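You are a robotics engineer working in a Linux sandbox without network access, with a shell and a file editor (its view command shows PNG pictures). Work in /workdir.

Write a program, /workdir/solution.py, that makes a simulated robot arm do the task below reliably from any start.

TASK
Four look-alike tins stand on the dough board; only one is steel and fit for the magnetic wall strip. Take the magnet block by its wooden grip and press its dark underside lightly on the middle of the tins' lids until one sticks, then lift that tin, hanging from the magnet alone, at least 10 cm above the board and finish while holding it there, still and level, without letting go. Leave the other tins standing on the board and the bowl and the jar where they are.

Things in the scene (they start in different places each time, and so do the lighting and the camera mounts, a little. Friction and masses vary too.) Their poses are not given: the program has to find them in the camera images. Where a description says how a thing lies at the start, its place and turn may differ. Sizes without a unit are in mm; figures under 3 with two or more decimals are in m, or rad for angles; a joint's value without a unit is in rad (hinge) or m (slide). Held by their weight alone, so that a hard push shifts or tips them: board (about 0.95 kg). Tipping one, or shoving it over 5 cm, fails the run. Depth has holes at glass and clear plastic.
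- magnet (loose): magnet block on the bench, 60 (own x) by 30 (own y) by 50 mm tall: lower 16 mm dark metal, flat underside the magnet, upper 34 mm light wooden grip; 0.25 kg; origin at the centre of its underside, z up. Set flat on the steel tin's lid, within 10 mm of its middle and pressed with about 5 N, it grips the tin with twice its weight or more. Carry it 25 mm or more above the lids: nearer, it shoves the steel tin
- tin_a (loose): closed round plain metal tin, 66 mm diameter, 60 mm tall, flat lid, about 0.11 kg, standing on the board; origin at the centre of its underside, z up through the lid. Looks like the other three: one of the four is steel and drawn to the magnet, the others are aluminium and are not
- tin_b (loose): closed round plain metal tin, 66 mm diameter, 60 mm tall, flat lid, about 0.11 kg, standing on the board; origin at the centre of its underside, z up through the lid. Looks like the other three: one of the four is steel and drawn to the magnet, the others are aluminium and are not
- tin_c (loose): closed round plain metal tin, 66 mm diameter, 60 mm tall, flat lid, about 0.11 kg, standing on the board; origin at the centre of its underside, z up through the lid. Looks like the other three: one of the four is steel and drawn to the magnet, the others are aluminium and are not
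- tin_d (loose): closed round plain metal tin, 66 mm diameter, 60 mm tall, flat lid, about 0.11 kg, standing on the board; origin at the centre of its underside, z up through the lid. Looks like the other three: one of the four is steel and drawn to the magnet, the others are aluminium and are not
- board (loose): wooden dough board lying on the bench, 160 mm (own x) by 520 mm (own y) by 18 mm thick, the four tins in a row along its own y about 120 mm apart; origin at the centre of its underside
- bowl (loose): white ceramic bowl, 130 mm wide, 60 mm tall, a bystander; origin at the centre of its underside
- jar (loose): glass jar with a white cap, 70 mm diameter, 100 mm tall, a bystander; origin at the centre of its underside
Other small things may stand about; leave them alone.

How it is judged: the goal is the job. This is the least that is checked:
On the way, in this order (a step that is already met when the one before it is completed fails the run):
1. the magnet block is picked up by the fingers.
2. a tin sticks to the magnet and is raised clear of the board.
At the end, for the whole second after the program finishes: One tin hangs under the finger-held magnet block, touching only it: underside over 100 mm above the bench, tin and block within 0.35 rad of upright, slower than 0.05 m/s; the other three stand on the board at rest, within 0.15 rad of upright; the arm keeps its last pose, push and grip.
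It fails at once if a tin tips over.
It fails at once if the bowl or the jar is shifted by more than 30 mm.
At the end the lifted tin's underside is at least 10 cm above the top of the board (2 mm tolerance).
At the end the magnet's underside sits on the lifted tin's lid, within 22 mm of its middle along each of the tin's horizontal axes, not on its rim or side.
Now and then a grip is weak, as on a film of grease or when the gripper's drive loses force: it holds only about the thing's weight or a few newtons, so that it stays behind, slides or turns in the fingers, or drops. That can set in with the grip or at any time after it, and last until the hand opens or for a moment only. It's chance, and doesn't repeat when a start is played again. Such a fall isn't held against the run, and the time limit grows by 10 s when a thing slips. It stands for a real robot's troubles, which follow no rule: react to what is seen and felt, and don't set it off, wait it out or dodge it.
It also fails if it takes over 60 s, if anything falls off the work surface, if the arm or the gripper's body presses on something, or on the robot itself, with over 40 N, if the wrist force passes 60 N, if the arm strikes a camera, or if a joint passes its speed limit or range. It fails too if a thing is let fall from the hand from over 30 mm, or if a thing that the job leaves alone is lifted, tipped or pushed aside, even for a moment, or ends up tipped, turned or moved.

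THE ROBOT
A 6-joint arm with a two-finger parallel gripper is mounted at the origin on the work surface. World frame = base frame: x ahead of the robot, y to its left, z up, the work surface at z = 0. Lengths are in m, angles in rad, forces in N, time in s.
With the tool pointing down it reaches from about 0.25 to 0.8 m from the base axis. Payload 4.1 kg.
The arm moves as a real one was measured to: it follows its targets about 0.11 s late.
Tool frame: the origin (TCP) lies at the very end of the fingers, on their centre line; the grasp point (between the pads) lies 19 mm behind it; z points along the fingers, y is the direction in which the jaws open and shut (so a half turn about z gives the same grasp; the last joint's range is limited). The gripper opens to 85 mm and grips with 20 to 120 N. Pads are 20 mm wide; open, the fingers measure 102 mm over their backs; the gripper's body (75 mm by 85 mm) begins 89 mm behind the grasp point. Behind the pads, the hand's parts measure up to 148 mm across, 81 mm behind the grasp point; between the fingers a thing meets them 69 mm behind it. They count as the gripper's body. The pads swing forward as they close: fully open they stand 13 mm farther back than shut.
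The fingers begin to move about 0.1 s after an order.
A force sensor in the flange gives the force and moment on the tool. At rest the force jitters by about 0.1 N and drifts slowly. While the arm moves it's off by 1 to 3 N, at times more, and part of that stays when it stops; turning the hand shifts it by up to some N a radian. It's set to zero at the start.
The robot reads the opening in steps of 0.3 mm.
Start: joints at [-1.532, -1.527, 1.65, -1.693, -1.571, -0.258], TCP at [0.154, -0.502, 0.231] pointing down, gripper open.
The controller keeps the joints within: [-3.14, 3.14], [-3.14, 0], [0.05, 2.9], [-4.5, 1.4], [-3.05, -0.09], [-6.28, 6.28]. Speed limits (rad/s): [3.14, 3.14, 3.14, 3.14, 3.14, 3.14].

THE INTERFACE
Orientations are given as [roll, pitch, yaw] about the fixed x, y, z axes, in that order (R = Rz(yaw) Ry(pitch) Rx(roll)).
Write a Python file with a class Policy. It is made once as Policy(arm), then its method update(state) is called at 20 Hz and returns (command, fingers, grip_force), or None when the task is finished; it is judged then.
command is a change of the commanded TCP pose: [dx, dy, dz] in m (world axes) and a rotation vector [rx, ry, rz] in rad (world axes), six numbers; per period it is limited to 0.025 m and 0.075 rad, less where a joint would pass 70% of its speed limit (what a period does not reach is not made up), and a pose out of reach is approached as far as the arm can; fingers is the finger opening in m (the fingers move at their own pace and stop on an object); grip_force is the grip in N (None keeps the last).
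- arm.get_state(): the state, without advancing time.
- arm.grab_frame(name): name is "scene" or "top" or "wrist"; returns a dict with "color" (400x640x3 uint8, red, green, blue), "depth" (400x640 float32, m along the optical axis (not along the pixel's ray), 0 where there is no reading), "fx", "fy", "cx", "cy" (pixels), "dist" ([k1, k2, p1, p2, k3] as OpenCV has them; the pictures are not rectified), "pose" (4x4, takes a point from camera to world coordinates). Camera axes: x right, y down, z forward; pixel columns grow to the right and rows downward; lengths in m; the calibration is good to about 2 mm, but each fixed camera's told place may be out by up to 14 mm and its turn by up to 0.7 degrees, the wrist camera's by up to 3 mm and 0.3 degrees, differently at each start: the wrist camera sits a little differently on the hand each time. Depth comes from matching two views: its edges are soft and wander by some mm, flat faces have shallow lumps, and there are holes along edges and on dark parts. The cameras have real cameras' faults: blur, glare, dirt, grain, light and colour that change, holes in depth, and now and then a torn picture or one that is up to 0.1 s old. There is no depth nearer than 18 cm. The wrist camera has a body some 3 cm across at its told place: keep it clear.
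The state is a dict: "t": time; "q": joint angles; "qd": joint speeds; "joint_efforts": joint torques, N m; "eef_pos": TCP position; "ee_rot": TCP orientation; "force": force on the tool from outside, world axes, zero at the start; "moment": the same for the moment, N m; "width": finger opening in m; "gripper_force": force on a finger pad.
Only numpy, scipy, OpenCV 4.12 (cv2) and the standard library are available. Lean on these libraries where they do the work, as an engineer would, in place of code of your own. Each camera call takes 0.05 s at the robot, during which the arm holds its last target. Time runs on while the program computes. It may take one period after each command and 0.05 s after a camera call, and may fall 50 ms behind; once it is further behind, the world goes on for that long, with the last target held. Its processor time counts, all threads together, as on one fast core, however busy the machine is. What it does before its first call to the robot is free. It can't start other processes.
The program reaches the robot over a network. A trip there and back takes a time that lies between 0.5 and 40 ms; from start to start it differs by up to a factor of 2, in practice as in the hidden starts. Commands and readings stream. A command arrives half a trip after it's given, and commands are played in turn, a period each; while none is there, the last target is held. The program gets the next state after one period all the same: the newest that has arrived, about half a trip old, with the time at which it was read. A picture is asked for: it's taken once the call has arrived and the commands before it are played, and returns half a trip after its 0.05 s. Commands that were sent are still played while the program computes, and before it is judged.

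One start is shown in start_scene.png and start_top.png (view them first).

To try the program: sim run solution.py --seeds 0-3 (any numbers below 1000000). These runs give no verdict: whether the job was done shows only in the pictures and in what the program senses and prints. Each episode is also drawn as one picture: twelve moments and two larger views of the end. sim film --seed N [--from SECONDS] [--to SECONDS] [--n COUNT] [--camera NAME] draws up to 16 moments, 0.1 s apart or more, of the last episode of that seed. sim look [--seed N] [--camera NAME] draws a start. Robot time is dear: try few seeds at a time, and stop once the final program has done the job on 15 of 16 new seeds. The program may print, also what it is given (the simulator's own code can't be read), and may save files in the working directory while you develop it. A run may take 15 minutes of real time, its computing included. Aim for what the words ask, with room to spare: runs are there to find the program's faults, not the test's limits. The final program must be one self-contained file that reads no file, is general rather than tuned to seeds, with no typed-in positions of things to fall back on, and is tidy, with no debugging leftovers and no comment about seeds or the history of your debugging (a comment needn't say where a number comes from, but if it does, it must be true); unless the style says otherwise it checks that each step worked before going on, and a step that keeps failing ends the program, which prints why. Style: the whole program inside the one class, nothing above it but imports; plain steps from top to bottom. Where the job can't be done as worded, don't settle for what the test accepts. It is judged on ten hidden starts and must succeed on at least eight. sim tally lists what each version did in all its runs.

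View /workdir/start_scene.png

View /workdir/start_top.png

```bash
cd /workdir; ls -la; sim --help; sim run --help; sim look --help; sim film --help; python3 -V; nproc
```

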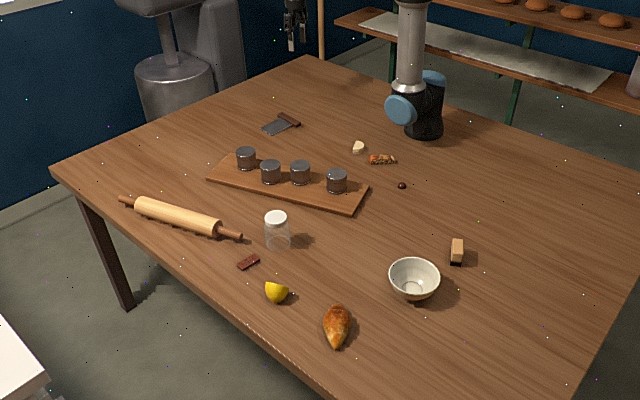

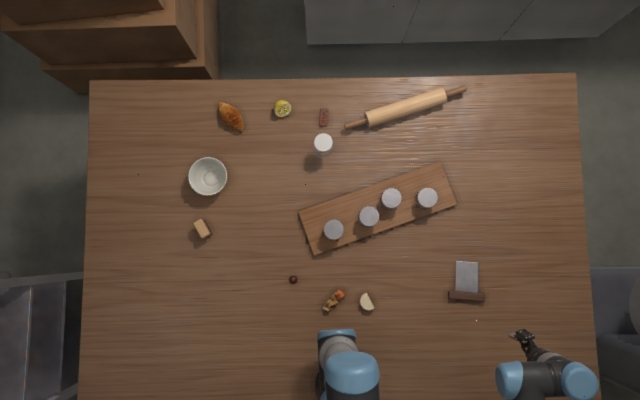

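```text
total 676
drwxr-xr-x  3 agent agent   4096 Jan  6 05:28 .
drwxr-xr-x 23 root  root    4096 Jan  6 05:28 ..
drwxr-xr-x  2 agent agent   4096 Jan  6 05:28 pics
-rw-r--r--  1 agent agent 431346 Jan  1  1970 start_scene.png
-rw-r--r--  1 agent agent 241895 Jan  1  1970 start_top.png
usage: sim [-h] {run,look,film,tally} ...

positional arguments:
  {run,look,film,tally}

options:
  -h, --help            show this help message and exit
usage: sim run [-h] [--seeds SEEDS] [--film] program

positional arguments:
  program

options:
  -h, --help     show this help message and exit
  --seeds SEEDS
  --film
usage: sim look [-h] [--seed SEED] [--camera CAMERA]

options:
  -h, --help       show this help message and exit
  --seed SEED
  --camera CAMERA
usage: sim film [-h] [--seed SEED] [--from START] [--to STOP] [--n N]
                [--camera CAMERA]

options:
  -h, --help       show this help message and exit
  --seed SEED
  --from START
  --to STOP
  --n N
  --camera CAMERA
Python 3.13.15
4
```

```bash
cd /workdir; mkdir -p data; cat > cap.py <<'E'
import numpy as np, pickle, time, glob
class Policy:
    def __init__(s, arm):
        s.arm=arm
    def update(s, st):
        d={'state':st}
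        for n in ('top','scene','wrist'):
            d[n]=[s.arm.grab_frame(n) for _ in range(3 if n!='wrist' else 1)]
        k=len(glob.glob('data/c*.pkl'))
        pickle.dump(d,open('data/c%d_%d.pkl'%(k,int(abs(d['top'][0]['pose'][0,3])*1e6)),'wb'))
        print(st)
        for n in ('top','scene','wrist'):
            f=d[n][0]; print(n,{k:v for k,v in f.items() if k not in('color','depth')})
        return None
E
sim run cap.py --seeds 0-5; ls data pics
```

```text
seed 0: ran (1.67 s)
  peaks (forces smoothed over 0.04 s; joint_speed as a share of its limit): {'wrist_N': 0.02, 'joint_speed': 0.0}
  printed:
    {'t': 0.0, 'q': array([-1.5321  , -1.527096,  1.649604, -1.6932  , -1.5708  , -0.258108]), 'qd': array([ 5.60104452e-04, -2.84501107e-05, -9.75787266e-04, -1.20519054e-05,
           -1.20064130e-03, -8.38058881e-05]), 'joint_efforts': array([ 2.78510081e-02, -2.47521103e+01, -2.29606376e+01, -2.55537258e+00,
            4.56930984e-04,  1.35398280e-02]), 'eef_pos': array([ 0.15353578, -0.50203265,  0.23115472]), 'ee_rot': array([-3.14156958e+00,  1.01808525e-04, -1.27399200e+00]), 'force': array([0., 0., 0.]), 'moment': array([-7.61587444e-05, -1.07157786e-03,  6.48208594e-04]), 'gripper_force': 0.0, 'width': 0.08532400000000001}
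    top {'fx': 500.2, 'fy': 500.2, 'cx': 316.6, 'cy': 198.5, 'dist': array([0.069, 0.   , 0.   , 0.   , 0.   ]), 'pose': array([[-1.30317398e-02, -9.94641225e-01,  1.02562212e-01,
             4.47034656e-01],
           [-9.99915068e-01,  1.29451879e-02, -1.50947768e-03,
             6.41902424e-02],
           [ 1.73701628e-04, -1.02573172e-01, -9.94725447e-01,
             1.69702640e+00],
           [ 0.00000000e+00,  0.00000000e+00,  0.00000000e+00,
             1.00000000e+00]])}
    scene {'fx': 504.2222222222223, 'fy': 504.2222222222223, 'cx': 333.5, 'cy': 211.38888888888889, 'dist': array([-0.0024,  0.    ,  0.    ,  0.    ,  0.    ]), 'pose': array([[-0.67099667,  0.46670758, -0.57614885,  1.47816793],
           [ 0.74132486,  0.43713239, -0.50926685,  0.86466693],
           [ 0.01417462, -0.76882983, -0.63929631,  1.02386278],
           [ 0.        ,  0.        ,  0.        ,  1.        ]])}
    wrist {'fx': 463.71, 'fy': 463.77, 'cx': 320.42, 'cy': 199.98, 'dist': array([ 6.880e-03, -5.563e-02, -2.800e-04,  6.000e-05,  3.767e-02]), 'pose': array([[-9.56304029e-01, -2.81617381e-01, -7.85764278e-02,
             1.61609295e-01],
           [-2.92373993e-01,  9.21331432e-01,  2.56253468e-01,
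            -5.83862569e-01],
           [ 2.29502176e-04,  2.68029928e-01, -9.63410559e-01,
             4.19603463e-01],
           [ 0.00000000e+00,  0.00000000e+00,  0.00000000e+00,
             1.00000000e+00]])}
seed 1: ran (1.67 s)
  peaks (forces smoothed over 0.04 s; joint_speed as a share of its limit): {'wrist_N': 0.02, 'joint_speed': 0.0}
  printed:
    {'t': 0.0, 'q': array([-1.5321  , -1.527096,  1.649604, -1.6932  , -1.5708  , -0.258096]), 'qd': array([ 7.62811653e-06,  3.61007174e-04, -8.57953588e-04,  2.87203447e-04,
            3.36727891e-04,  6.13292372e-04]), 'joint_efforts': array([  0.0352208 , -24.7966754 , -22.94381712,  -2.55032553,
             0.03801177,   0.03159381]), 'eef_pos': array([ 0.15353578, -0.50203265,  0.23115472]), 'ee_rot': array([-3.14156958e+00,  1.01808801e-04, -1.27400400e+00]), 'force': array([0., 0., 0.]), 'moment': array([0.0124202 , 0.00827965, 0.00468007]), 'gripper_force': 0.0, 'width': 0.08532400000000001}
    top {'fx': 500.2, 'fy': 500.2, 'cx': 316.6, 'cy': 198.5, 'dist': array([0.069, 0.   , 0.   , 0.   , 0.   ]), 'pose': array([[-0.01980901, -0.99379267,  0.10947023,  0.41963442],
           [-0.99975775,  0.02073968,  0.0073694 ,  0.07778267],
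           [-0.00959403, -0.10929773, -0.99396276,  1.71173384],
           [ 0.        ,  0.        ,  0.        ,  1.        ]])}
    scene {'fx': 504.2222222222223, 'fy': 504.2222222222223, 'cx': 333.5, 'cy': 211.38888888888889, 'dist': array([-0.0024,  0.    ,  0.    ,  0.    ,  0.    ]), 'pose': array([[-0.66005728,  0.4735106 , -0.5831913 ,  1.48442227],
           [ 0.75117032,  0.42451936, -0.50549626,  0.84558995],
           [ 0.00821816, -0.77173248, -0.63589421,  0.97782652],
           [ 0.        ,  0.        ,  0.        ,  1.        ]])}
    wrist {'fx': 463.71, 'fy': 463.77, 'cx': 320.42, 'cy': 199.98, 'dist': array([ 6.880e-03, -5.563e-02, -2.800e-04,  6.000e-05,  3.767e-02]), 'pose': array([[-9.56304085e-01, -2.81617195e-01, -7.85764083e-02,
             1.61609544e-01],
           [-2.92373808e-01,  9.21331432e-01,  2.56253679e-01,
            -5.83862512e-01],
           [ 2.29472420e-04,  2.68030124e-01, -9.63410504e-01,
             4.19604261e-01],
           [ 0.00000000e+00,  0.00000000e+00,  0.00000000e+00,
             1.00000000e+00]])}
seed 2: ran (1.67 s)
  peaks (forces smoothed over 0.04 s; joint_speed as a share of its limit): {'wrist_N': 0.02, 'joint_speed': 0.0}
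  printed:
    {'t': 0.0, 'q': array([-1.5321  , -1.527096,  1.649604, -1.6932  , -1.5708  , -0.258096]), 'qd': array([-9.20007996e-05, -1.37802106e-04,  3.32327764e-04,  6.08708449e-04,
           -5.03885629e-05, -6.71260410e-04]), 'joint_efforts': array([ 2.79730965e-02, -2.48266326e+01, -2.29619657e+01, -2.55605008e+00,
            3.54068747e-03, -2.45348810e-02]), 'eef_pos': array([ 0.15353578, -0.50203265,  0.23115472]), 'ee_rot': array([-3.14156958e+00,  1.01808801e-04, -1.27400400e+00]), 'force': array([0., 0., 0.]), 'moment': array([-0.00019066,  0.00180438,  0.00136067]), 'gripper_force': 0.0, 'width': 0.08532400000000001}
    top {'fx': 500.2, 'fy': 500.2, 'cx': 316.6, 'cy': 198.5, 'dist': array([0.069, 0.   , 0.   , 0.   , 0.   ]), 'pose': array([[ 0.01327977, -0.99373206,  0.1109966 ,  0.43807696],
           [-0.99977561, -0.01502807, -0.01492912,  0.09091213],
           [ 0.01650361, -0.11077344, -0.99370865,  1.72598124],
           [ 0.        ,  0.        ,  0.        ,  1.        ]])}
    scene {'fx': 504.2222222222223, 'fy': 504.2222222222223, 'cx': 333.5, 'cy': 211.38888888888889, 'dist': array([-0.0024,  0.    ,  0.    ,  0.    ,  0.    ]), 'pose': array([[-0.6652629 ,  0.48170743, -0.57042372,  1.49491267],
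           [ 0.74646402,  0.4140744 , -0.52089717,  0.87726969],
           [-0.01472218, -0.77233434, -0.6350456 ,  1.00170029],
           [ 0.        ,  0.        ,  0.        ,  1.        ]])}
    wrist {'fx': 463.71, 'fy': 463.77, 'cx': 320.42, 'cy': 199.98, 'dist': array([ 6.880e-03, -5.563e-02, -2.800e-04,  6.000e-05,  3.767e-02]), 'pose': array([[-9.56304065e-01, -2.81617500e-01, -7.85755672e-02,
             1.61609246e-01],
           [-2.92373876e-01,  9.21331399e-01,  2.56253723e-01,
            -5.83861476e-01],
           [ 2.28604590e-04,  2.68029920e-01, -9.63410561e-01,
             4.19605346e-01],
           [ 0.00000000e+00,  0.00000000e+00,  0.00000000e+00,
             1.00000000e+00]])}
seed 3: ran (1.67 s)
  peaks (forces smoothed over 0.04 s; joint_speed as a share of its limit): {'wrist_N': 0.02, 'joint_speed': 0.0}
  printed:
    {'t': 0.0, 'q': array([-1.5321  , -1.527096,  1.649604, -1.6932  , -1.5708  , -0.258096]), 'qd': array([-2.23571796e-04,  6.19348573e-04, -8.82894324e-05,  7.67742938e-04,
           -6.92310356e-04, -4.83644483e-04]), 'joint_efforts': array([-4.71319800e-04, -2.48769636e+01, -2.29696221e+01, -2.51792212e+00,
            1.95779025e-02, -4.92790674e-03]), 'eef_pos': array([ 0.15353578, -0.50203265,  0.23115472]), 'ee_rot': array([-3.14156958e+00,  1.01808801e-04, -1.27400400e+00]), 'force': array([0., 0., 0.]), 'moment': array([-0.00977773,  0.00153146,  0.00745381]), 'gripper_force': 0.0, 'width': 0.08532400000000001}
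    top {'fx': 500.2, 'fy': 500.2, 'cx': 316.6, 'cy': 198.5, 'dist': array([0.069, 0.   , 0.   , 0.   , 0.   ]), 'pose': array([[ 2.36615206e-02, -9.96054897e-01,  8.55264522e-02,
             4.50175796e-01],
           [-9.99719914e-01, -2.36154187e-02,  1.55086417e-03,
             7.46119102e-02],
           [ 4.74997126e-04, -8.55391933e-02, -9.96334693e-01,
             1.72520390e+00],
           [ 0.00000000e+00,  0.00000000e+00,  0.00000000e+00,
             1.00000000e+00]])}
    scene {'fx': 504.2222222222223, 'fy': 504.2222222222223, 'cx': 333.5, 'cy': 211.38888888888889, 'dist': array([-0.0024,  0.    ,  0.    ,  0.    ,  0.    ]), 'pose': array([[-0.66909766,  0.47628703, -0.57049013,  1.49673957],
           [ 0.74311528,  0.41908898, -0.52167433,  0.8636357 ],
           [-0.00938059, -0.77299101, -0.63434762,  1.0035543 ],
           [ 0.        ,  0.        ,  0.        ,  1.        ]])}
    wrist {'fx': 463.71, 'fy': 463.77, 'cx': 320.42, 'cy': 199.98, 'dist': array([ 6.880e-03, -5.563e-02, -2.800e-04,  6.000e-05,  3.767e-02]), 'pose': array([[-9.56304085e-01, -2.81617195e-01, -7.85764083e-02,
             1.61609255e-01],
           [-2.92373808e-01,  9.21331432e-01,  2.56253679e-01,
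            -5.83862225e-01],
           [ 2.29472420e-04,  2.68030124e-01, -9.63410504e-01,
             4.19603935e-01],
           [ 0.00000000e+00,  0.00000000e+00,  0.00000000e+00,
             1.00000000e+00]])}
seed 4: ran (1.67 s)
  peaks (forces smoothed over 0.04 s; joint_speed as a share of its limit): {'wrist_N': 0.02, 'joint_speed': 0.0}
  printed:
    {'t': 0.0, 'q': array([-1.5321  , -1.527096,  1.649604, -1.6932  , -1.5708  , -0.258096]), 'qd': array([ 7.32777623e-05,  4.09357639e-04, -4.02965492e-04, -3.61612747e-05,
           -9.03226288e-04,  1.06236726e-04]), 'joint_efforts': array([ 2.20462149e-02, -2.48530014e+01, -2.29697743e+01, -2.54257287e+00,
           -2.68526341e-02, -1.86516683e-02]), 'eef_pos': array([ 0.15353578, -0.50203265,  0.23115472]), 'ee_rot': array([-3.14156958e+00,  1.01808801e-04, -1.27400400e+00]), 'force': array([0., 0., 0.]), 'moment': array([ 0.00173449, -0.00324408,  0.0151807 ]), 'gripper_force': 0.0, 'width': 0.08532400000000001}
    top {'fx': 500.2, 'fy': 500.2, 'cx': 316.6, 'cy': 198.5, 'dist': array([0.069, 0.   , 0.   , 0.   , 0.   ]), 'pose': array([[ 0.00672483, -0.99380683,  0.11091783,  0.42233106],
           [-0.99991978, -0.00549236,  0.01141335,  0.06351827],
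           [-0.01073346, -0.11098569, -0.99376404,  1.71162618],
           [ 0.        ,  0.        ,  0.        ,  1.        ]])}
    scene {'fx': 504.2222222222223, 'fy': 504.2222222222223, 'cx': 333.5, 'cy': 211.38888888888889, 'dist': array([-0.0024,  0.    ,  0.    ,  0.    ,  0.    ]), 'pose': array([[-0.65820945,  0.47009694, -0.58802142,  1.49345607],
           [ 0.75282407,  0.40682303, -0.51744655,  0.88629376],
           [-0.00402938, -0.78326489, -0.62167506,  1.01004347],
           [ 0.        ,  0.        ,  0.        ,  1.        ]])}
    wrist {'fx': 463.71, 'fy': 463.77, 'cx': 320.42, 'cy': 199.98, 'dist': array([ 6.880e-03, -5.563e-02, -2.800e-04,  6.000e-05,  3.767e-02]), 'pose': array([[-9.56304035e-01, -2.81617535e-01, -7.85758032e-02,
             1.61609869e-01],
           [-2.92373974e-01,  9.21331370e-01,  2.56253714e-01,
            -5.83862854e-01],
           [ 2.28812993e-04,  2.68029980e-01, -9.63410544e-01,
             4.19604268e-01],
           [ 0.00000000e+00,  0.00000000e+00,  0.00000000e+00,
             1.00000000e+00]])}
seed 5: ran (1.67 s)
  peaks (forces smoothed over 0.04 s; joint_speed as a share of its limit): {'wrist_N': 0.02, 'joint_speed': 0.0}
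  printed:
    {'t': 0.0, 'q': array([-1.5321  , -1.527096,  1.649604, -1.6932  , -1.5708  , -0.258108]), 'qd': array([ 3.77686444e-04,  1.06334118e-03, -5.65219949e-04, -3.92615202e-04,
           -2.88252947e-04, -9.63673761e-05]), 'joint_efforts': array([ 2.54078332e-02, -2.49152890e+01, -2.30038143e+01, -2.52690884e+00,
           -3.59740666e-02,  1.57679481e-02]), 'eef_pos': array([ 0.15353578, -0.50203265,  0.23115472]), 'ee_rot': array([-3.14156958e+00,  1.01808525e-04, -1.27399200e+00]), 'force': array([0., 0., 0.]), 'moment': array([-0.01460977, -0.00513842, -0.00124642]), 'gripper_force': 0.0, 'width': 0.08532400000000001}
    top {'fx': 500.2, 'fy': 500.2, 'cx': 316.6, 'cy': 198.5, 'dist': array([0.069, 0.   , 0.   , 0.   , 0.   ]), 'pose': array([[-0.02154889, -0.99463107,  0.10121597,  0.43374159],
           [-0.99970401,  0.02029322, -0.01341929,  0.08701478],
           [ 0.01129324, -0.10147518, -0.99477397,  1.70164956],
           [ 0.        ,  0.        ,  0.        ,  1.        ]])}
    scene {'fx': 504.2222222222223, 'fy': 504.2222222222223, 'cx': 333.5, 'cy': 211.38888888888889, 'dist': array([-0.0024,  0.    ,  0.    ,  0.    ,  0.    ]), 'pose': array([[-0.69042076,  0.44501737, -0.57033211,  1.48831716],
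           [ 0.7231809 ,  0.44434574, -0.52874024,  0.85751913],
           [ 0.01812605, -0.77750653, -0.62861359,  1.00640815],
           [ 0.        ,  0.        ,  0.        ,  1.        ]])}
    wrist {'fx': 463.71, 'fy': 463.77, 'cx': 320.42, 'cy': 199.98, 'dist': array([ 6.880e-03, -5.563e-02, -2.800e-04,  6.000e-05,  3.767e-02]), 'pose': array([[-9.56304085e-01, -2.81617195e-01, -7.85764083e-02,
             1.61609009e-01],
           [-2.92373808e-01,  9.21331432e-01,  2.56253679e-01,
            -5.83861461e-01],
           [ 2.29472420e-04,  2.68030124e-01, -9.63410504e-01,
             4.19604828e-01],
           [ 0.00000000e+00,  0.00000000e+00,  0.00000000e+00,
             1.00000000e+00]])}
6 run
data:
c0_438076.pkl
c1_419634.pkl
c2_447034.pkl
c3_450175.pkl
c4_422331.pkl
c5_433741.pkl

pics:
```

```bash
cd /workdir; cat > viz.py <<'E'
import numpy as np, pickle, glob, cv2
def cloud(f):
    v,u=np.mgrid[:400,:640]
    K=np.array([[f['fx'],0,f['cx']],[0,f['fy'],f['cy']],[0,0,1]])
    r=cv2.undistortPoints(np.stack([u,v],-1).reshape(-1,1,2).astype(np.float32),K,f['dist']).reshape(400,640,2)
    p=np.dstack([r,np.ones((400,640))])*f['depth'][...,None]
    return p@f['pose'][:3,:3].T+f['pose'][:3,3]
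def hm(f,lo=-.02,hi=.11):
    z=cloud(f)[...,2]
    h=cv2.applyColorMap(np.clip((z-lo)/(hi-lo)*255,0,255).astype(np.uint8),cv2.COLORMAP_TURBO); h[f['depth']==0]=0
    return h
if __name__=='__main__':
  for cam in('top','scene'):
    rows=[]
    for p in sorted(glob.glob('data/c*.pkl')):
        f=pickle.load(open(p,'rb'))[cam][0]
        rows.append(np.hstack([f['color'][...,::-1],hm(f)]))
    cv2.imwrite(cam+'A.png',np.vstack(rows[:3]));cv2.imwrite(cam+'B.png',np.vstack(rows[3:6]))
  f=pickle.load(open(p,'rb'))['wrist'][0]; cv2.imwrite('w.png',np.hstack([f['color'][...,::-1],hm(f)]))
E
python3 viz.py
```

View /workdir/topA.png

View /workdir/topB.png

View /workdir/sceneA.png

View /workdir/w.png

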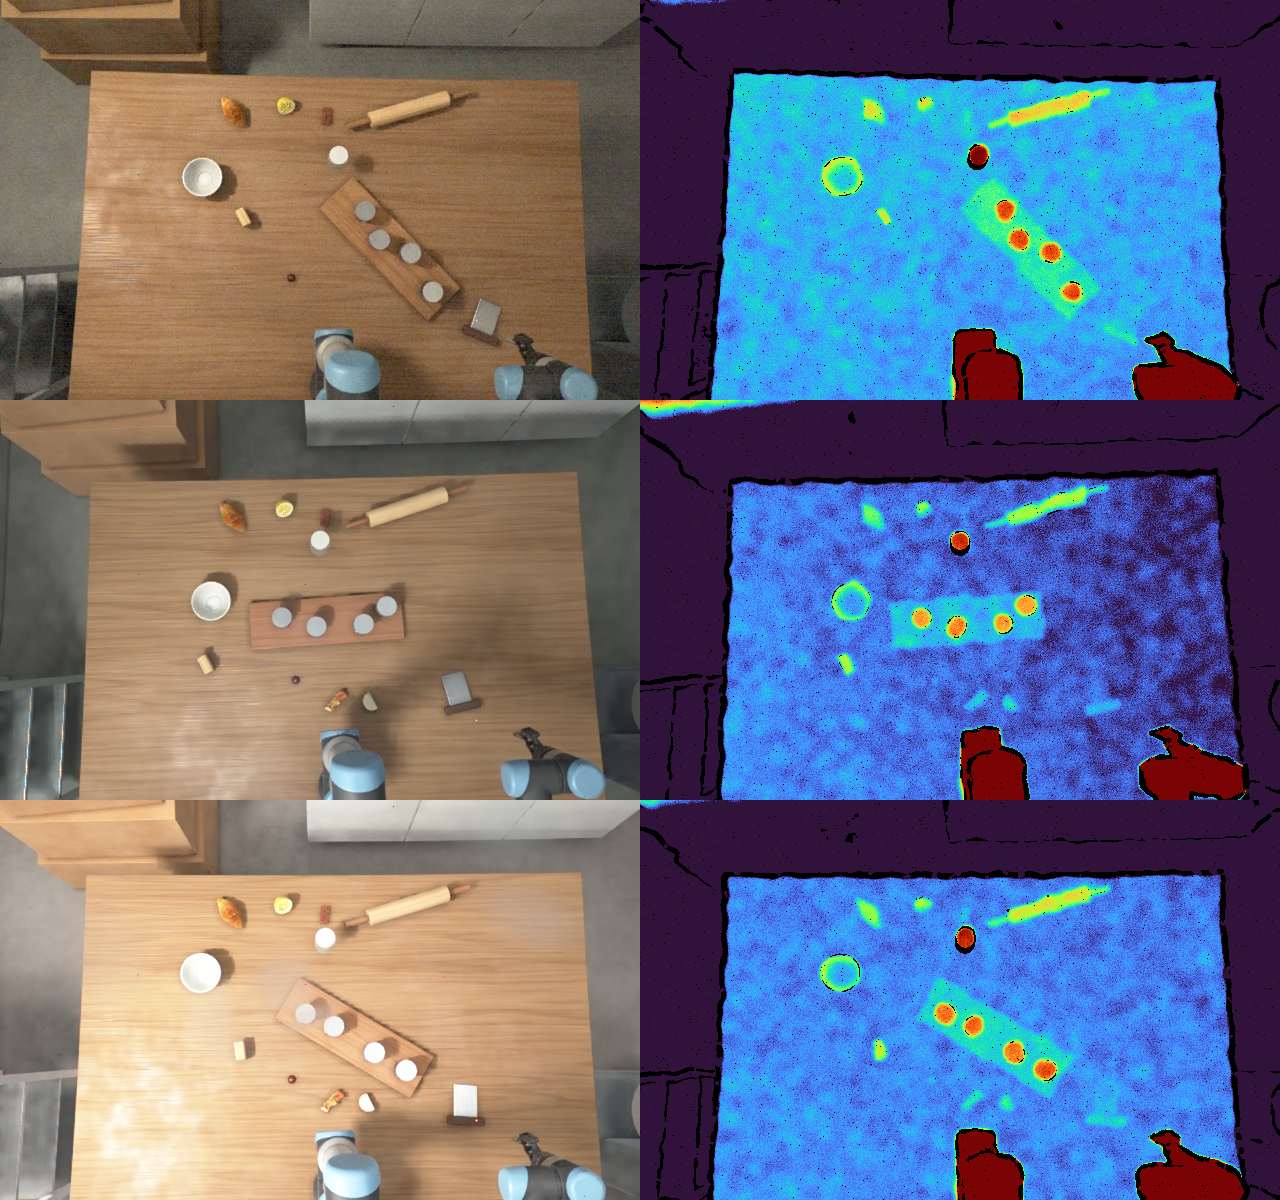

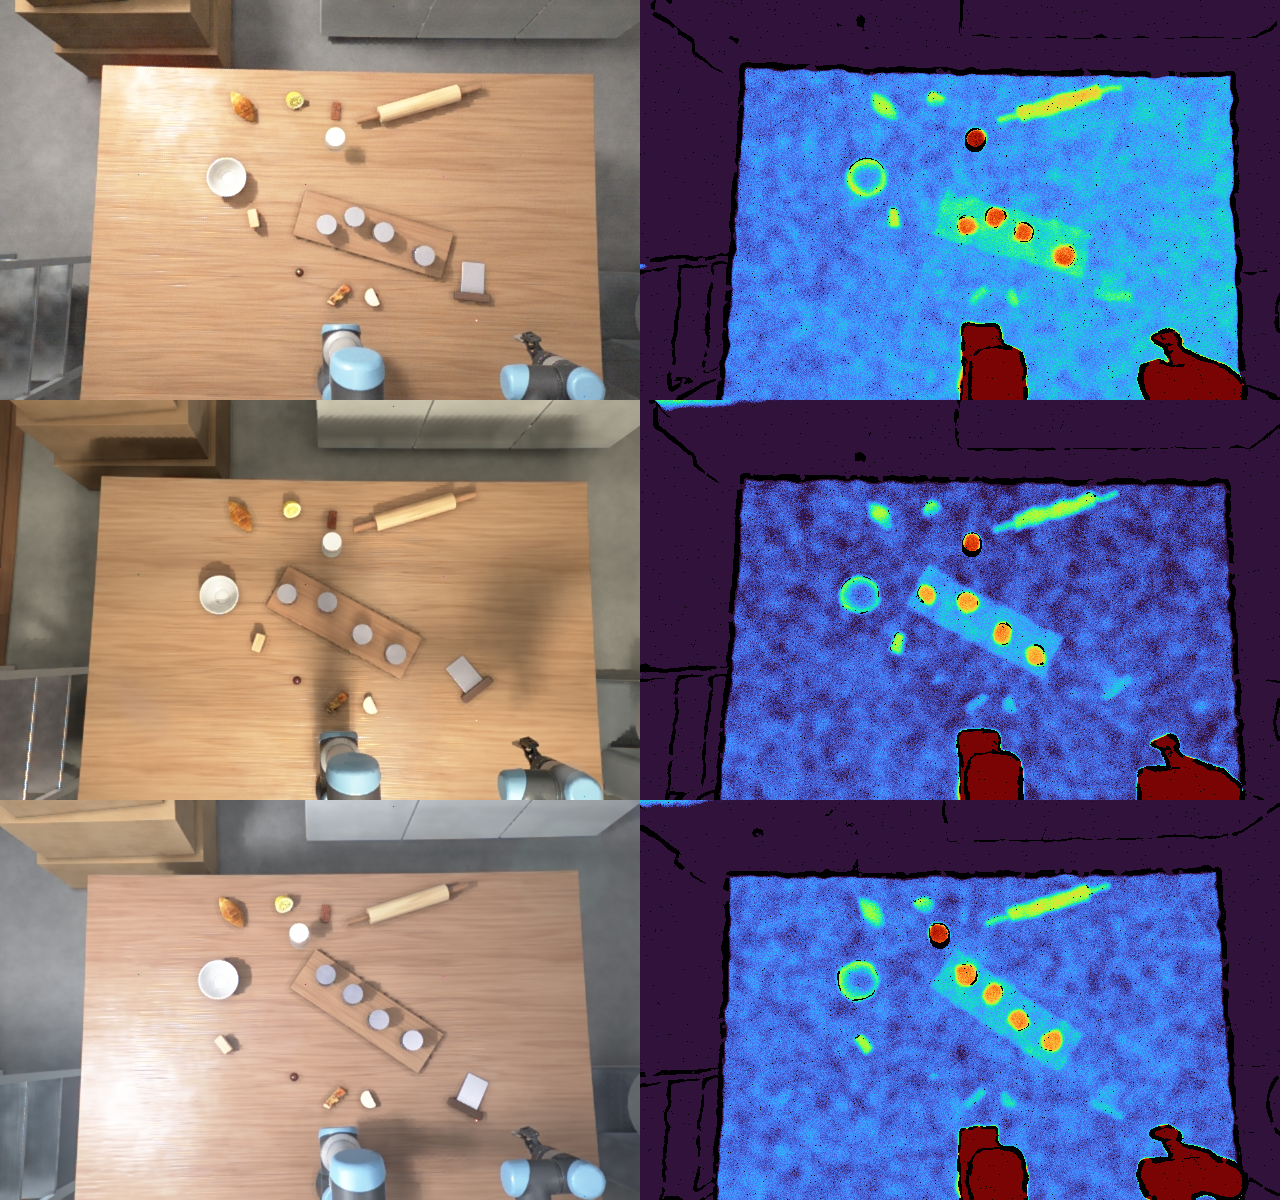

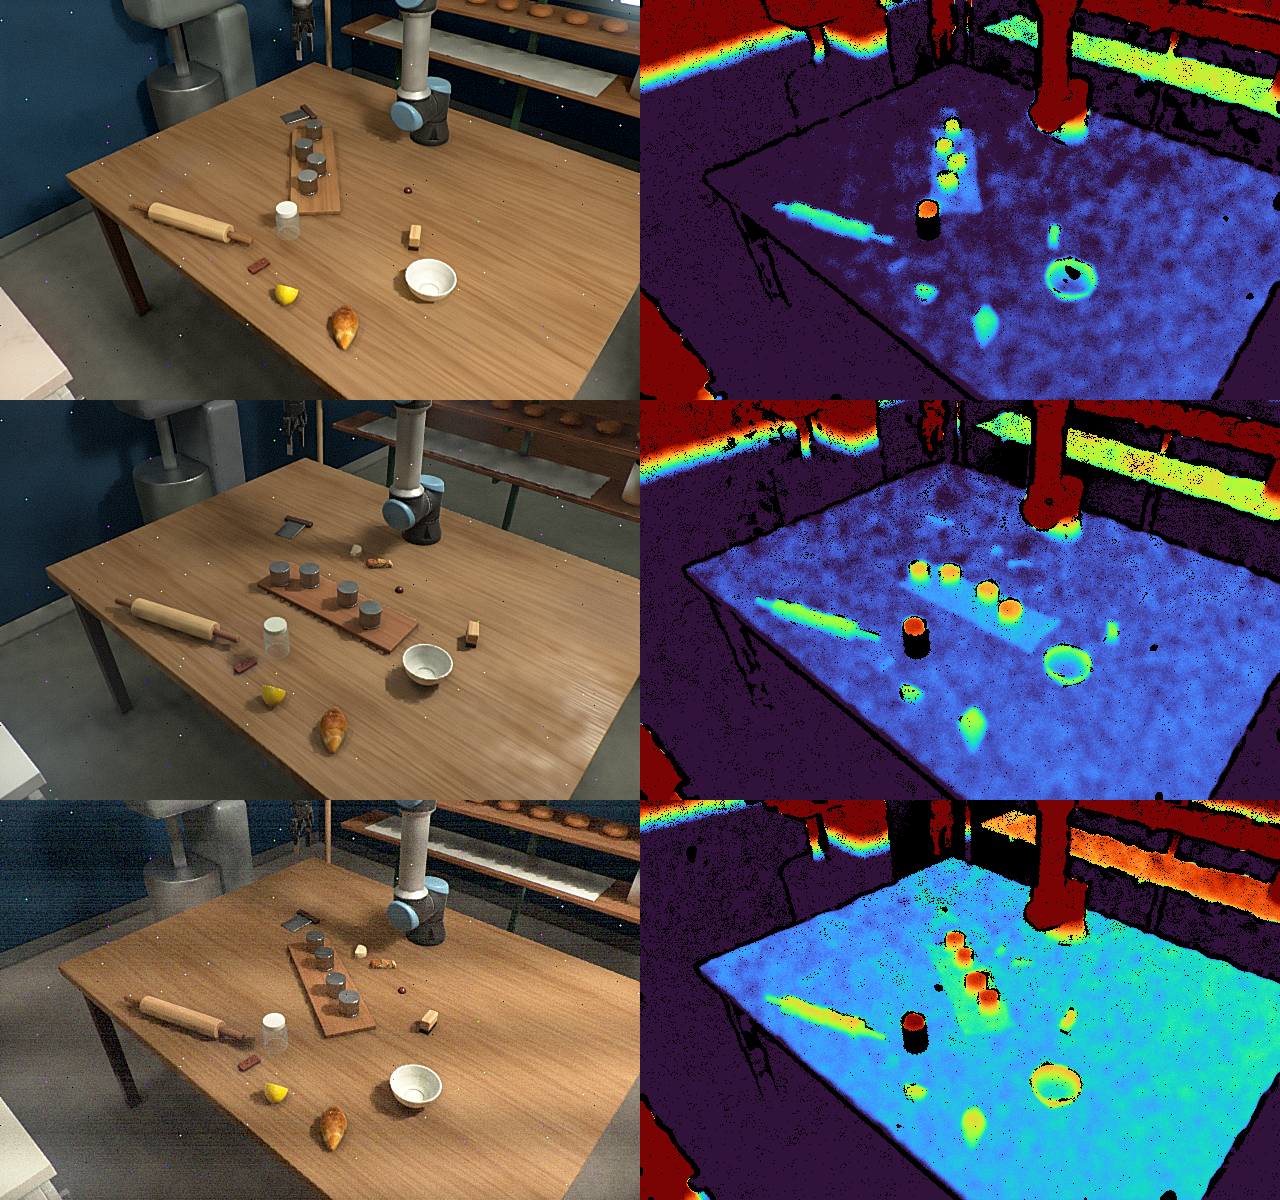

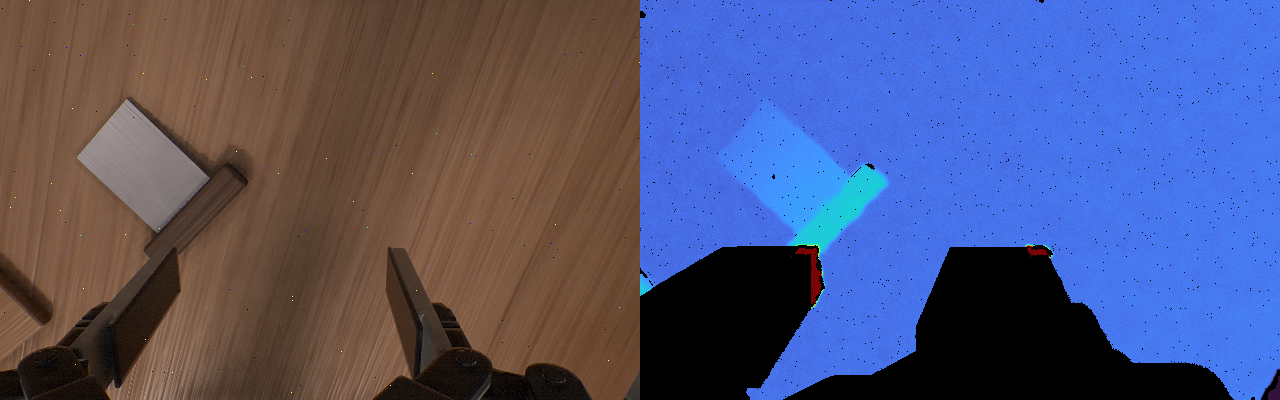

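```bash
cd /workdir; cat > t1.py <<'E'
import numpy as np, pickle, glob, cv2, time
from viz import cloud
from scipy import ndimage as ndi
out=[]
for p in sorted(glob.glob('data/c*.pkl')):
    fs=pickle.load(open(p,'rb'))['top']
    f=dict(fs[0]); D=np.array([g['depth'] for g in fs]); n=(D>0).sum(0); f['depth']=D.sum(0)/np.maximum(n,1)
    P=cloud(f); ok=(f['depth']>0)&(P[...,0]>0.1)&(P[...,0]<0.95)&(abs(P[...,1])<0.75)
    Q=P[ok][::7]; A=np.c_[Q[:,:2],np.ones(len(Q))]; m=abs(Q[:,2])<0.05
    for t in(.02,.01,.008,.008):
        c=np.linalg.lstsq(A[m],Q[m,2],rcond=None)[0]; m=abs(Q[:,2]-A@c)<t
    h=P[...,2]-P[...,:2]@c[:2]-c[2]; h[~ok]=0
    print(p,c.round(4),(Q[m,2]-A[m]@c).std(), 'frame noise',np.median(abs(D[0]-D[1])[ok]))
    h=cv2.medianBlur(h.astype(np.float32),3)
    lab,n=ndi.label(h>0.027)
    for i in range(1,n+1):
        mk=lab==i
        if mk.sum()<25: continue
        xy=P[mk&ok][:,:2]; e=np.sqrt(np.linalg.eigvalsh(np.cov(xy.T))*12)
        print('  ',xy.mean(0).round(3),mk.sum(),(e*1e3).round(),round(float(np.percentile(h[mk],85))*1e3),np.median(f['color'][mk],0))
E
python3 t1.py
```

```text
data/c0_438076.pkl [0.0035 0.0022 0.0075] 0.00337397684152278 frame noise 0.0043296814
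   [0.921 0.357] 248 [48. 57.] 47 [170.  97.  39.]
   [0.943 0.186] 43 [14. 26.] 44 [202. 170.  77.]
   [ 0.92  -0.195] 892 [ 41. 256.] 52 [203. 161. 111.]
   [ 0.768 -0.006] 323 [54. 71.] 104 [233. 227. 212.]
   [0.7   0.461] 552 [132. 141.] 41 [208.5 199.  180. ]
   [ 0.587 -0.094] 415 [63. 71.] 77 [156. 147. 134.]
   [0.562 0.308] 123 [26. 54.] 47 [235. 196. 135.]
   [ 0.492 -0.141] 474 [67. 75.] 80 [159. 152. 139.]
   [ 0.45  -0.244] 428 [61. 74.] 78 [165.5 159.  145. ]
   [ 0.324 -0.313] 411 [58. 71.] 79 [176. 170. 156.]
   [0.183 0.003] 3491 [ 83. 124.] 641 [116. 136. 140.]
   [ 0.172 -0.443] 4026 [ 75. 210.] 591 [95. 95. 76.]
data/c1_419634.pkl [-0.0023  0.0106 -0.0043] 0.003404670357649504 frame noise 0.004351318
   [ 0.906 -0.2  ] 1111 [ 45. 290.] 54 [218. 185. 139.]
   [0.922 0.2  ] 138 [32. 47.] 47 [233.5 219.5 132. ]
   [0.897 0.375] 288 [44. 75.] 42 [154.   96.5  51. ]
   [0.795 0.075] 290 [53. 65.] 101 [228. 232. 222.]
   [0.611 0.452] 526 [126. 145.] 40 [226. 225. 213.]
   [ 0.576 -0.14 ] 473 [69. 74.] 79 [186. 193. 192.]
   [0.542 0.21 ] 370 [60. 66.] 77 [178. 184. 184.]
   [ 0.518 -0.061] 417 [67. 68.] 78 [187. 194. 193.]
   [0.509 0.095] 458 [66. 73.] 80 [185. 190. 191.]
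   [0.395 0.462] 172 [31. 60.] 49 [236. 207. 158.]
   [0.164 0.016] 3422 [ 79. 117.] 642 [115. 123. 130.]
   [ 0.151 -0.425] 4243 [ 79. 201.] 594 [86. 89. 87.]
data/c2_447034.pkl [-0.003   0.0017  0.0036] 0.003327382251166999 frame noise 0.004270792
   [ 0.917 -0.214] 1011 [ 42. 268.] 54 [249. 224. 176.]
   [0.939 0.178] 101 [19. 48.] 45 [255. 249. 163.]
   [0.912 0.353] 309 [44. 77.] 42 [233. 151.  76.]
   [0.815 0.033] 298 [51. 66.] 99 [255. 255. 255.]
   [0.715 0.459] 508 [128. 134.] 42 [253. 252. 246.]
   [0.568 0.1  ] 477 [67. 74.] 79 [234. 225. 218.]
   [0.527 0.008] 446 [65. 71.] 79 [244. 243. 241.]
   [ 0.438 -0.121] 459 [62. 74.] 76 [252. 252. 252.]
   [0.452 0.317] 189 [33. 61.] 50 [255. 247. 217.]
   [ 0.382 -0.22 ] 500 [66. 75.] 83 [253. 253. 252.]
   [0.182 0.002] 3493 [ 79. 125.] 642 [171. 184. 195.]
   [ 0.167 -0.443] 4214 [ 71. 213.] 594 [123. 117. 112.]
data/c3_450175.pkl [-0.0032 -0.0078  0.007 ] 0.0034106817953174894 frame noise 0.004369557
   [0.906 0.337] 358 [46. 89.] 47 [214.  128.5  64. ]
   [0.938 0.162] 107 [20. 50.] 45 [238. 227. 125.]
   [ 0.913 -0.226] 1129 [ 47. 269.] 54 [245. 215. 161.]
   [0.798 0.02 ] 302 [57. 64.] 97 [255. 255. 254.]
   [0.662 0.391] 564 [134. 137.] 42 [248. 241. 230.]
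   [ 0.534 -0.052] 419 [63. 72.] 80 [225. 220. 220.]
   [0.524 0.288] 163 [30. 60.] 48 [255. 242. 195.]
   [0.504 0.042] 353 [60. 63.] 74 [235. 229. 229.]
   [ 0.485 -0.144] 371 [61. 64.] 77 [221. 214. 215.]
   [ 0.413 -0.28 ] 482 [69. 72.] 76 [208. 200. 201.]
   [ 0.172 -0.013] 3680 [ 86. 117.] 643 [168. 203. 213.]
   [ 0.164 -0.451] 3967 [ 72. 189.] 594 [116. 114. 105.]
data/c4_422331.pkl [-0.0042  0.001  -0.0062] 0.0034319032351034762 frame noise 0.0043848753
   [ 0.904 -0.227] 1166 [ 46. 289.] 56 [243. 207. 147.]
   [0.924 0.174] 150 [30. 51.] 46 [253.  244.  140.5]
   [0.902 0.35 ] 315 [47. 77.] 52 [186. 110.  50.]
   [0.795 0.034] 253 [51. 61.] 101 [248. 244. 233.]
   [0.627 0.422] 520 [133. 139.] 41 [240. 231. 211.]
   [0.622 0.183] 360 [55. 72.] 76 [194. 183. 177.]
   [0.596 0.048] 460 [66. 75.] 77 [159. 150. 144.]
   [ 0.492 -0.067] 460 [64. 75.] 79 [189. 180. 173.]
   [0.46 0.28] 177 [31. 62.] 52 [249. 220. 160.]
   [ 0.423 -0.178] 439 [64. 72.] 77 [184. 174. 168.]
   [0.167 0.003] 3348 [ 75. 120.] 640 [133. 130. 126.]
   [ 0.153 -0.439] 3691 [ 64. 210.] 589 [119. 120. 116.]
data/c5_433741.pkl [-0.0016  0.0002 -0.0017] 0.0033627551611619673 frame noise 0.0043473244
   [ 0.911 -0.225] 1071 [ 42. 287.] 54 [229. 204. 167.]
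   [0.931 0.171] 154 [29. 52.] 44 [250.  243.5 168. ]
   [0.905 0.349] 339 [44. 86.] 43 [210. 138.  83.]
   [0.816 0.12 ] 300 [55. 61.] 102 [254. 254. 255.]
   [0.678 0.401] 546 [133. 149.] 41 [247.5 246.  246. ]
   [0.681 0.035] 533 [74. 79.] 79 [190. 182. 194.]
   [ 0.616 -0.053] 440 [63. 75.] 76 [191. 191. 209.]
   [ 0.528 -0.135] 435 [64. 71.] 75 [200. 200. 218.]
   [ 0.457 -0.242] 431 [63. 70.] 74 [223. 223. 238.]
   [0.461 0.375] 160 [29. 58.] 49 [253.  245.  224.5]
   [ 0.155 -0.437] 4395 [ 79. 204.] 591 [108. 110. 117.]
   [0.17  0.003] 3651 [ 84. 122.] 639 [147. 166. 187.]
```

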